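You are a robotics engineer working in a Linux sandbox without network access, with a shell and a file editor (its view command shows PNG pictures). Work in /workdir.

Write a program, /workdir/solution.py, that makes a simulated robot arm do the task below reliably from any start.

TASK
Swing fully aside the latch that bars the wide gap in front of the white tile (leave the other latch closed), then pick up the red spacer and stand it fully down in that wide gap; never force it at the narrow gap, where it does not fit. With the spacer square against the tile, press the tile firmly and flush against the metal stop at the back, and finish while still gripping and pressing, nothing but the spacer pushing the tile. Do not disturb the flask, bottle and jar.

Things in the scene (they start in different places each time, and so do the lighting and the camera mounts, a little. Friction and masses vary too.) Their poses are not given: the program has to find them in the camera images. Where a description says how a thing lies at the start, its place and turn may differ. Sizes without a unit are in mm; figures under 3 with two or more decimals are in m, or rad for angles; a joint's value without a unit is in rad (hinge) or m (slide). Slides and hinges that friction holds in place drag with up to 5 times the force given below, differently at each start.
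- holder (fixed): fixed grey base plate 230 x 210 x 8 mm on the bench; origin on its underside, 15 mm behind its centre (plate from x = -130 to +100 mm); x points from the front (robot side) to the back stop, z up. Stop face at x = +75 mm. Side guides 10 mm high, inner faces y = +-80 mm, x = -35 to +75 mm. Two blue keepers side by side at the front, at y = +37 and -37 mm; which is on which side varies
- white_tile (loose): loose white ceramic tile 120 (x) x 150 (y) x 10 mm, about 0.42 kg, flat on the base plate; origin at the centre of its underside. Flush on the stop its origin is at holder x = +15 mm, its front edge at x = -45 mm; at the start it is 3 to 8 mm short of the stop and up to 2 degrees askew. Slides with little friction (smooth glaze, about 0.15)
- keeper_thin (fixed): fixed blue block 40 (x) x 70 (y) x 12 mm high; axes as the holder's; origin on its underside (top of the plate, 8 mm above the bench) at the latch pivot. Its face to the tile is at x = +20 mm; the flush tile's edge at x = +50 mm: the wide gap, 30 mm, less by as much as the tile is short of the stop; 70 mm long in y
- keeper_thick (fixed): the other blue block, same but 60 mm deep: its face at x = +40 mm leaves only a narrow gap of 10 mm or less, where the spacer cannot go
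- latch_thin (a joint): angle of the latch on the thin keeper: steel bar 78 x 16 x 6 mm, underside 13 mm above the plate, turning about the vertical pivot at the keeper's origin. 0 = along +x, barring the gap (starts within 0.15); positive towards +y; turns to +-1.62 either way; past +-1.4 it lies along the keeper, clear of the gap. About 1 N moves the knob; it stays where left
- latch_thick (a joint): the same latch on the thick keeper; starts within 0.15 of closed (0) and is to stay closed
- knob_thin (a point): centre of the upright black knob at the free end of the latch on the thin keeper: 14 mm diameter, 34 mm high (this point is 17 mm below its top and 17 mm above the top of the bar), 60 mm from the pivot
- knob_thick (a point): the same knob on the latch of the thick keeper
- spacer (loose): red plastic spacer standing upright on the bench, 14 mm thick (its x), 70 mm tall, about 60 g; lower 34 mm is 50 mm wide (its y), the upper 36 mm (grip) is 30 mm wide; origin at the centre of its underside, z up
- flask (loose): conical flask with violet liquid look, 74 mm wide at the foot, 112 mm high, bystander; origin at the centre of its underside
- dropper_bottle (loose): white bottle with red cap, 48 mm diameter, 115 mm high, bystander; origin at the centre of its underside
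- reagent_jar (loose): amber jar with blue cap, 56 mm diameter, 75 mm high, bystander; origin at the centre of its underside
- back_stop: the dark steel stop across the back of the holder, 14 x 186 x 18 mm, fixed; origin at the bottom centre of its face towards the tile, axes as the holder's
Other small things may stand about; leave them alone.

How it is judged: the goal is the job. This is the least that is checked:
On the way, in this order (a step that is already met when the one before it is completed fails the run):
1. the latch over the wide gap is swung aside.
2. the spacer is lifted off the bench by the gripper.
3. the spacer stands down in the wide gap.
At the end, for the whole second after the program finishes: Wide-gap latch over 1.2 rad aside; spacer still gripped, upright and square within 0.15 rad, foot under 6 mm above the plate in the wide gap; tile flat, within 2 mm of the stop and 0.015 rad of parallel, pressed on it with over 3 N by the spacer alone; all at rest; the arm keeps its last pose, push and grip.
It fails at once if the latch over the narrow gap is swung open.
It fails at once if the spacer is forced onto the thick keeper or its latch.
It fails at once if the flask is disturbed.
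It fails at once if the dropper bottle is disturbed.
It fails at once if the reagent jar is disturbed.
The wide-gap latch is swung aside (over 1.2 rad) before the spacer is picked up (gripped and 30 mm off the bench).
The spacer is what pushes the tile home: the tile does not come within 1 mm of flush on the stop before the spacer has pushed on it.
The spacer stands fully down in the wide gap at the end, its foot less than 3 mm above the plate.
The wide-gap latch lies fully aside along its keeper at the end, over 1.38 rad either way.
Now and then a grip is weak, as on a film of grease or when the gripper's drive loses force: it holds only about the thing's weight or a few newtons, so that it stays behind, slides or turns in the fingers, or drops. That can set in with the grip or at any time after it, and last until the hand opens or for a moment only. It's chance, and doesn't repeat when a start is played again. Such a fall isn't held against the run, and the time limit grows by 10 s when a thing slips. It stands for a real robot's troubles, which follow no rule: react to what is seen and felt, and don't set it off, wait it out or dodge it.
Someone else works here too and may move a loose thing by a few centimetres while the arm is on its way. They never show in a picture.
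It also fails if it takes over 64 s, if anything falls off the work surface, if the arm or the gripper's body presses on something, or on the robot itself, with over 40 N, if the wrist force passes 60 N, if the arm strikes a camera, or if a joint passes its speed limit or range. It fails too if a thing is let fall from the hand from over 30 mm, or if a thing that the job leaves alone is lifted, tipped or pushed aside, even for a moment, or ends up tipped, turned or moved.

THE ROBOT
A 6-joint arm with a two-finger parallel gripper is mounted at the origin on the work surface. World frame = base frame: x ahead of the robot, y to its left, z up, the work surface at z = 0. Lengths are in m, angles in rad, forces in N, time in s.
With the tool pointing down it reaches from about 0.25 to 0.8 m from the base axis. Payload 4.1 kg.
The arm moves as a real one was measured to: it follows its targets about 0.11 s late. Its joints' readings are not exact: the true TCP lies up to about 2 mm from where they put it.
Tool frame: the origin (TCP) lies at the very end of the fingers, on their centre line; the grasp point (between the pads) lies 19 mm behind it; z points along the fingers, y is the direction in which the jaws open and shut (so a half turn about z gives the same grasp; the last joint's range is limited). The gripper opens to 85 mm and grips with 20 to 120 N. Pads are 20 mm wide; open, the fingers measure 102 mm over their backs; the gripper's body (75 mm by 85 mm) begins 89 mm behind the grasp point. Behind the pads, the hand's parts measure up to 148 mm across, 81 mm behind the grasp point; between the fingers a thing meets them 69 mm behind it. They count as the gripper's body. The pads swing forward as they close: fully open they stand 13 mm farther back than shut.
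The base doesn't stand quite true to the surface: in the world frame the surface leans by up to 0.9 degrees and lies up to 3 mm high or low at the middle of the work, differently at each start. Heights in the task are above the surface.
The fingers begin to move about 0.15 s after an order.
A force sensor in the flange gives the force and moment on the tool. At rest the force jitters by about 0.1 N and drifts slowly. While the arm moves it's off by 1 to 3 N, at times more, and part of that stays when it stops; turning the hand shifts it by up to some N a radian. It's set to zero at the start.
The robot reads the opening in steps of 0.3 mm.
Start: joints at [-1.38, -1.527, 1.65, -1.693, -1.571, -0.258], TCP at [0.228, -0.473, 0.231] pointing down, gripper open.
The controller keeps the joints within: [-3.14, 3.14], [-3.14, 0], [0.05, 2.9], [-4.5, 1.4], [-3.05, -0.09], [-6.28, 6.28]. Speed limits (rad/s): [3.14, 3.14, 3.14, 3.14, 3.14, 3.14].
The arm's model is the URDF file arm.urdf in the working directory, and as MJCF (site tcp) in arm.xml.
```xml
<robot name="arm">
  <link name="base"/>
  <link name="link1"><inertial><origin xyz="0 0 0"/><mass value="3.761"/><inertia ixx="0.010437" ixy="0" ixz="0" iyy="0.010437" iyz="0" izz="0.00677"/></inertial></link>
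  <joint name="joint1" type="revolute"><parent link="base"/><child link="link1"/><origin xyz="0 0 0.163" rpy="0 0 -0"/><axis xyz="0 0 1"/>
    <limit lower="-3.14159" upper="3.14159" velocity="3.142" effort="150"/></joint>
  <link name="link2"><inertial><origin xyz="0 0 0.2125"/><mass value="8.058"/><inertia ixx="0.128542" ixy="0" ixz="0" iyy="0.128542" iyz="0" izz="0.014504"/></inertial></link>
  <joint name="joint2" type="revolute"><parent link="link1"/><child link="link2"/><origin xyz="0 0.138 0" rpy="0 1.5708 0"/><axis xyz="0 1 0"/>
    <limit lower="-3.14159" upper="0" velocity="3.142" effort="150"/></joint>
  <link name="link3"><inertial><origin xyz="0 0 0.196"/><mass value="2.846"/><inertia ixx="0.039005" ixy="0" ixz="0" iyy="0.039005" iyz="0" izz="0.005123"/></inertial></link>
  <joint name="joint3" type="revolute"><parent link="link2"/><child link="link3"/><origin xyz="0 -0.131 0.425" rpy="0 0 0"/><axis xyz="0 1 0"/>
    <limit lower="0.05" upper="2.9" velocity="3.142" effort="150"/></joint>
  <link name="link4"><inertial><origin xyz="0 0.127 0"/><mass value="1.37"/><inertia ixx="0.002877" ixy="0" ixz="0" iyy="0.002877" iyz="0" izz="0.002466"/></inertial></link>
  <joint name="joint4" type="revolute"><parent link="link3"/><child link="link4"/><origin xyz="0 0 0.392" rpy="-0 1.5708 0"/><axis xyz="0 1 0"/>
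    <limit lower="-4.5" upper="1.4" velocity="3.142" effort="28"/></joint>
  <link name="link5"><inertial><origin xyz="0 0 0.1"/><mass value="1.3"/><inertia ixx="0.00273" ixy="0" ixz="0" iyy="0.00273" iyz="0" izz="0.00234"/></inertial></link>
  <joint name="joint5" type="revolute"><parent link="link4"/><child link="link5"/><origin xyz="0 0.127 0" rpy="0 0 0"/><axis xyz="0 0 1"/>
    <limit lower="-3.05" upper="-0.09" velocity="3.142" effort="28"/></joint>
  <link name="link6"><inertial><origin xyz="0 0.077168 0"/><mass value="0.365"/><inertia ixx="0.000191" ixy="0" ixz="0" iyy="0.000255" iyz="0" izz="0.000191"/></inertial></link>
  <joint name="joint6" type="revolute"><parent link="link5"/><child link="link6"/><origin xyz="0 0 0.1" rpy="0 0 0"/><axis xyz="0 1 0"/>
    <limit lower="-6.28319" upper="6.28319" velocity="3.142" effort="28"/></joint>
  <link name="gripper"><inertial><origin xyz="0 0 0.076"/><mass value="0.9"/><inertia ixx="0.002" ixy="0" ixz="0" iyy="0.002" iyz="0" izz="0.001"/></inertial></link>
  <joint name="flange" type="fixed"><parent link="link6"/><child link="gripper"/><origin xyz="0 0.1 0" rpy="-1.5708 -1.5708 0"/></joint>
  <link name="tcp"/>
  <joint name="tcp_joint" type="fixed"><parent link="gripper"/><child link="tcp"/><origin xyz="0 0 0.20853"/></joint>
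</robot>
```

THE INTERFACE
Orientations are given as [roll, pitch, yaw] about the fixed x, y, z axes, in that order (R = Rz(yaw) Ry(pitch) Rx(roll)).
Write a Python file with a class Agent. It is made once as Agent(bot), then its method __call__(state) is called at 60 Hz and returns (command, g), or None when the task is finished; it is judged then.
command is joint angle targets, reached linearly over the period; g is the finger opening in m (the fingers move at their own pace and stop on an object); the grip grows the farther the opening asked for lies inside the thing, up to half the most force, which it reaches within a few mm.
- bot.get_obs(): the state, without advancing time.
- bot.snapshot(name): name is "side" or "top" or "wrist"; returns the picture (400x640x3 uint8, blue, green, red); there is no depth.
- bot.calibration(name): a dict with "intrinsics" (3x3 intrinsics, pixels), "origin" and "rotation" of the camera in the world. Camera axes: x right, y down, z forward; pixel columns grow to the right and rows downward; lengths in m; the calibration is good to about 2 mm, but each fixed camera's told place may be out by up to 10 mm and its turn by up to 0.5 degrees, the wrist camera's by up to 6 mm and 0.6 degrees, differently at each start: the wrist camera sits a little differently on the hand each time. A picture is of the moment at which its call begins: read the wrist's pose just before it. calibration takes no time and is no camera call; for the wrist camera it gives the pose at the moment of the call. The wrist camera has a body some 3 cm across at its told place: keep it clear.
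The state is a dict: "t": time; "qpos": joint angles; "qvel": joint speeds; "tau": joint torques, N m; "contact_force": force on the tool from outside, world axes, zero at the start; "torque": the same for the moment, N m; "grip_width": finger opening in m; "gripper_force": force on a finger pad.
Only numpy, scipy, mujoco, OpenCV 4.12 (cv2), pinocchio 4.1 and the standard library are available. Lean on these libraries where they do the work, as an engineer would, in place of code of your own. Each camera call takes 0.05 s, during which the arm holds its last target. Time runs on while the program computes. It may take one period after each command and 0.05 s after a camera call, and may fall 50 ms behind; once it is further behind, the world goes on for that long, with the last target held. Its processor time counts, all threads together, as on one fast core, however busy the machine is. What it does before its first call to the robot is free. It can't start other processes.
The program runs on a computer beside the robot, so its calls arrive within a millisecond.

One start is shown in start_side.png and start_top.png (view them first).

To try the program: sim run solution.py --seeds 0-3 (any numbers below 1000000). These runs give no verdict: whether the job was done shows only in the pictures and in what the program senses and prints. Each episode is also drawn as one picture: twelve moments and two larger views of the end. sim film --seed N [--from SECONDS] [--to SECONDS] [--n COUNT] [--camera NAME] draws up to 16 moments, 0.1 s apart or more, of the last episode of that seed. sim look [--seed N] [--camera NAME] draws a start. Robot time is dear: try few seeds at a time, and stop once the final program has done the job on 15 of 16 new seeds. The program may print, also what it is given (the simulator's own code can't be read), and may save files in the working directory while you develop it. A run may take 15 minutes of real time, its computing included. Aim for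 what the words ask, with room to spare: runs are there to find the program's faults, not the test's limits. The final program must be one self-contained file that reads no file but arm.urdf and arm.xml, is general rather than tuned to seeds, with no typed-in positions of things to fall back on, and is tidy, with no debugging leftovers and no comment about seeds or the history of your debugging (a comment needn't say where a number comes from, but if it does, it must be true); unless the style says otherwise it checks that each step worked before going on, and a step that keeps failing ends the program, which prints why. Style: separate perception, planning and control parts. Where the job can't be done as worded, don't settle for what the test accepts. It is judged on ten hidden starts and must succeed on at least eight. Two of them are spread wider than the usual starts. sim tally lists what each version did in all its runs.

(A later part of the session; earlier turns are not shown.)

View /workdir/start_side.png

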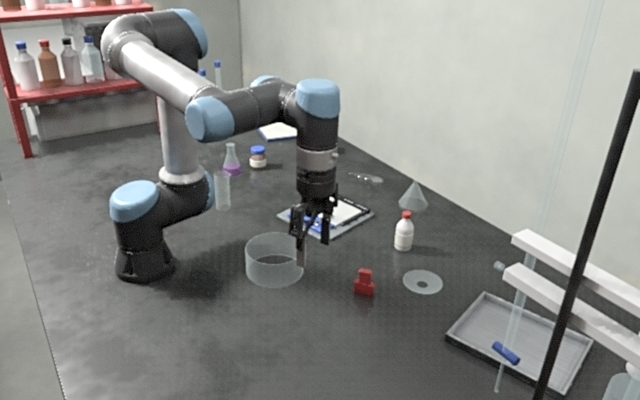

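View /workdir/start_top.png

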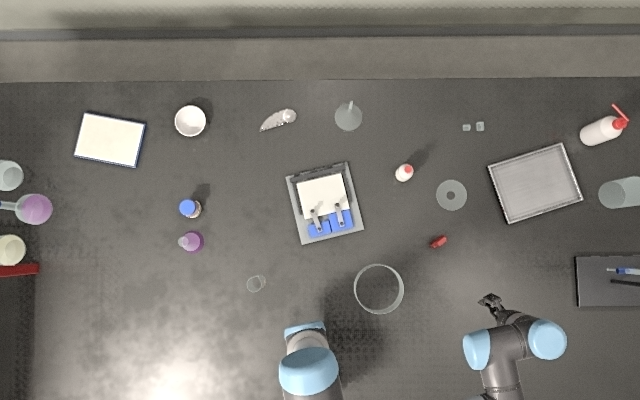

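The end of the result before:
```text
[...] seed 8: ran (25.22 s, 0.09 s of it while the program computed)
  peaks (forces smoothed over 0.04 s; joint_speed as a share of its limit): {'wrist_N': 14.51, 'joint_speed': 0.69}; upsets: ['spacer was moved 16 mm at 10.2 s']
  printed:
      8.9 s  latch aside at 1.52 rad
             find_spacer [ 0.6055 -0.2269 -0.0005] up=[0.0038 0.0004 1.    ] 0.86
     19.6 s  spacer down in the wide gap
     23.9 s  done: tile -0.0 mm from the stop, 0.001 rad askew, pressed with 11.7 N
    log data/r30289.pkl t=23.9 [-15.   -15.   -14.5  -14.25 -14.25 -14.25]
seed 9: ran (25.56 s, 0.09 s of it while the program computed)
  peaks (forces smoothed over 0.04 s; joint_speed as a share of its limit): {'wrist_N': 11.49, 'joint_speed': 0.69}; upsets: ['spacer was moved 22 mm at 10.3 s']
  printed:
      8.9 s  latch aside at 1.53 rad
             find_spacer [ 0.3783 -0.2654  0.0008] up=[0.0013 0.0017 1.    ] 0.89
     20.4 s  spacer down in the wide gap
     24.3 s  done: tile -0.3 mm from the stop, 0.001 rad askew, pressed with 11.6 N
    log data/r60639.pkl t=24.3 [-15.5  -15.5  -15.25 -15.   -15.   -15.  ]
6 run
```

```bash
cd /workdir; cat > dev/drop.py <<'E'
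def DROP(s):
    f=(abs(hash(tuple(s.bot.log[0]['c']['origin'])))%1000)/1000*(HI-LO)+LO
    p=s.arm.tool[:3,3];g=gap_pose(s.fixture,s.held,s.arm.target)[:3,3]
    return 1-np.linalg.norm((p-g)[:2])/np.linalg.norm((s.free_spot-g)[:2])>f
LO,HI=0.02,0.99
E
cat dev/run.py dev/drop.py > dev/rund.py; sim run dev/rund.py --seeds 10-15 | grep -v drawn
```

```text
seed 10: ran (49.37 s, 0.42 s of it while the program computed)
  peaks (forces smoothed over 0.04 s; joint_speed as a share of its limit): {'wrist_N': 20.86, 'joint_speed': 0.69}
  printed:
     10.8 s  latch aside at -1.56 rad
             find_spacer [ 0.5042 -0.3453 -0.0019] up=[ 0.0041 -0.0033  1.    ] 0.90
    inject drop 18.425 [ 0.5473 -0.1759  0.17  ]
     20.2 s  the spacer fell; trying again
             find_spacer [ 0.6011 -0.0252  0.0243] up=[-1.      0.0034  0.0033] 0.95
             find_fallen_spacer [ 0.601  -0.0256  0.0247] up=[-0.9997  0.013   0.0227] 0.94
     22.6 s  the spacer has to be stood up on the bench first
             plan_righting (array([0.618 , 0.0214, 0.0252]), array([-0.2225, -0.5844, -0.7804]), array([ 0.5051, -0.3447,  0.0481]), array([ 0.7436,  0.181 , -0.6436]), 0.03)
             find_spacer [ 0.5053 -0.344  -0.0019] up=[-0.0011  0.0047  1.    ] 0.87
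     43.8 s  spacer down in the wide gap
     48.0 s  done: tile 0.1 mm from the stop, -0.000 rad askew, pressed with 11.6 N
    log data/r71491.pkl t=48.0 [-14.75 -14.75 -14.5  -14.75 -14.5  -14.   -14.   -14.25]
seed 11: ran (63.46 s, 0.69 s of it while the program computed)
  peaks (forces smoothed over 0.04 s; joint_speed as a share of its limit): {'wrist_N': 12.4, 'joint_speed': 0.69}
  printed:
      9.2 s  latch aside at 1.53 rad
             find_spacer [ 0.3648 -0.342  -0.0038] up=[0.0072 0.0047 1.    ] 0.92
    inject drop 17.1 [ 0.3716 -0.3225  0.1699]
     20.0 s  the spacer fell; trying again
             find_spacer [ 0.374  -0.1712  0.0032] up=[-1.     -0.0089  0.0025] 0.92
             find_fallen_spacer [ 0.3742 -0.1727  0.0087] up=[-0.9969  0.0754 -0.0221] 0.94
     23.4 s  the spacer has to be stood up on the bench first
             plan_righting (array([ 0.39  , -0.1256,  0.0085]), array([-0.2702, -0.6044, -0.7495]), array([ 0.365 , -0.3422,  0.046 ]), array([-0.0968,  0.7587, -0.6442]), 0.03)
             find_spacer [ 0.365  -0.3354 -0.0037] up=[-0.0009 -0.0093  1.    ] 0.92
             fit_held_spacer (array([0.0001, 0.0004, 0.0384]), array([-0.0174, -0.0037, -0.9998]))
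             fit_held_spacer (array([-0.0001,  0.0008,  0.0392]), array([-0.021 , -0.0046, -0.9998]))
     48.3 s  the grip gave way on the way to the gap; trying again
             find_spacer [0.5274 0.2106 0.0053] up=[-0.0081 -0.003   1.    ] 0.75
             find_fallen_spacer [0.5279 0.2107 0.0032] up=[0.0219 0.     0.9998] 0.76
     57.8 s  spacer down in the wide gap
     62.1 s  done: tile -0.1 mm from the stop, 0.003 rad askew, pressed with 11.5 N
    log data/r74014.pkl t=62.1 [-14.75 -14.75 -15.   -15.   -27.25 -14.25 -14.   -14.   -14.   -14.   -13.75 -14.  ]
seed 12: ran (53.3 s, 0.35 s of it while the program computed)
  peaks (forces smoothed over 0.04 s; joint_speed as a share of its limit): {'wrist_N': 15.52, 'joint_speed': 0.69}
  printed:
     11.1 s  latch aside at -1.58 rad
             find_spacer [ 0.482  -0.4106  0.0004] up=[-0.003  -0.0109  0.9999] 0.85
    inject drop 20.625 [0.5043 0.0142 0.1701]
     22.5 s  the spacer fell; trying again
             find_spacer [0.3308 0.1084 0.0056] up=[-0.9999 -0.007   0.0088] 0.96
             find_fallen_spacer [0.3315 0.1064 0.0069] up=[-0.9962  0.0817  0.0308] 0.94
     25.3 s  the spacer has to be stood up on the bench first
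             plan_righting (array([0.3685, 0.1386, 0.0085]), array([-0.601 , -0.445 , -0.6639]), array([ 0.4827, -0.4117,  0.0494]), array([ 0.467 ,  0.4508, -0.7608]), 0.03)
             find_spacer [ 0.4868 -0.4084  0.0004] up=[ 0.0086 -0.0067  0.9999] 0.85
     47.8 s  spacer down in the wide gap
     52.0 s  done: tile 0.0 mm from the stop, 0.003 rad askew, pressed with 11.4 N
    log data/r71739.pkl t=52.0 [-14.75 -14.75 -15.25 -15.25 -15.   -14.5  -14.5  -14.75]
seed 13: ran (53.73 s, 0.41 s of it while the program computed)
  peaks (forces smoothed over 0.04 s; joint_speed as a share of its limit): {'wrist_N': 13.3, 'joint_speed': 0.69}; upsets: ['spacer was moved 32 mm at 1.1 s']
  printed:
     11.1 s  latch aside at -1.58 rad
             find_spacer [ 0.4171 -0.2969 -0.0011] up=[ 0.0019 -0.0047  1.    ] 0.92
    inject drop 18.6917 [ 0.4473 -0.2283  0.1699]
     20.9 s  the spacer fell; trying again
             find_spacer [ 0.5217 -0.1064  0.0069] up=[-1.      0.0039 -0.003 ] 0.89
             find_fallen_spacer [ 0.5232 -0.1059  0.0131] up=[-0.9774 -0.1889 -0.0947] 0.90
     23.7 s  the spacer has to be stood up on the bench first
             plan_righting (array([ 0.5312, -0.1139,  0.0095]), array([-0.6432,  0.3363, -0.6879]), array([ 0.4191, -0.299 ,  0.0104]), array([ 0.2435, -0.7232, -0.6463]), 0.05)
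             find_spacer [ 0.4217 -0.3017 -0.0012] up=[ 0.0051 -0.0025  1.    ] 0.90
     48.1 s  spacer down in the wide gap
     52.4 s  done: tile -0.2 mm from the stop, 0.001 rad askew, pressed with 11.8 N
    log data/r22153.pkl t=52.4 [-15.   -15.   -15.   -15.   -14.75 -14.25 -14.25 -14.5 ]
seed 14: ran (31.59 s, 0.09 s of it while the program computed)
  peaks (forces smoothed over 0.04 s; joint_speed as a share of its limit): {'wrist_N': 2.84, 'joint_speed': 0.69}
  printed:
      8.9 s  latch aside at 1.54 rad
             find_spacer [ 0.4201 -0.3294 -0.0006] up=[ 0.0066 -0.0092  0.9999] 0.81
             find_spacer [ 0.4229 -0.3335  0.0692] up=[ 0.0054  0.0093 -0.9999] 0.84
     13.1 s  the spacer has moved; trying again
             find_spacer [ 0.42   -0.329  -0.0007] up=[ 0.0068 -0.0092  0.9999] 0.83
             find_spacer [ 0.4228 -0.3334  0.0692] up=[ 0.0053  0.0093 -0.9999] 0.84
     16.0 s  the spacer has moved; trying again
             find_spacer [ 0.4201 -0.329  -0.0007] up=[ 0.0069 -0.0091  0.9999] 0.83
             find_spacer [ 0.4228 -0.3334  0.0692] up=[ 0.0054  0.0093 -0.9999] 0.84
     18.9 s  the spacer has moved; trying again
             find_spacer [ 0.4201 -0.329  -0.0007] up=[ 0.0069 -0.0091  0.9999] 0.83
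             find_spacer [ 0.4228 -0.3334  0.0692] up=[ 0.0054  0.0093 -0.9999] 0.84
     21.7 s  the spacer has moved; trying again
             find_spacer [ 0.4201 -0.329  -0.0007] up=[ 0.007  -0.0091  0.9999] 0.83
             find_spacer [ 0.4229 -0.3334  0.0692] up=[ 0.0055  0.0093 -0.9999] 0.84
     24.6 s  the spacer has moved; trying again
             find_spacer [ 0.4202 -0.329  -0.0007] up=[ 0.0069 -0.0091  0.9999] 0.81
             find_spacer [ 0.4229 -0.3334  0.0692] up=[ 0.0055  0.0093 -0.9999] 0.84
     27.4 s  the spacer has moved; trying again
             find_spacer [ 0.4202 -0.329  -0.0007] up=[ 0.007  -0.0091  0.9999] 0.81
             find_spacer [ 0.4229 -0.3334  0.0692] up=[ 0.0055  0.0093 -0.9999] 0.85
     30.3 s  the spacer has moved; trying again
     30.3 s  giving up: the spacer could not be placed in several tries
    log data/r78634.pkl t=30.3 []
seed 15: ran (49.97 s, 0.33 s of it while the program computed)
  peaks (forces smoothed over 0.04 s; joint_speed as a share of its limit): {'wrist_N': 11.87, 'joint_speed': 0.69}
  printed:
      9.2 s  latch aside at 1.55 rad
             find_spacer [ 0.4398 -0.322  -0.0033] up=[ 0.0005 -0.01    0.9999] 0.89
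    inject drop 17.3167 [ 0.501  -0.1569  0.17  ]
     19.4 s  the spacer fell; trying again
             find_spacer [ 0.534  -0.0677  0.0059] up=[-0.9999  0.0013 -0.0099] 0.92
             find_fallen_spacer [ 0.5373 -0.0672  0.0062] up=[-0.9982 -0.0317  0.0504] 0.91
     22.3 s  the spacer has to be stood up on the bench first
             plan_righting (array([ 0.5286, -0.0758,  0.0048]), array([ 0.4063,  0.4468, -0.7971]), array([ 0.4384, -0.3239,  0.0087]), array([-0.2741, -0.7094, -0.6494]), 0.05)
             find_spacer [ 0.4407 -0.3219 -0.0033] up=[ 0.0096 -0.0049  0.9999] 0.93
     44.5 s  spacer down in the wide gap
     48.7 s  done: tile -0.3 mm from the stop, -0.001 rad askew, pressed with 11.6 N
    log data/r92356.pkl t=48.7 [-14.   -14.   -14.25 -14.25 -14.25 -14.   -14.   -14.  ]
6 run
```

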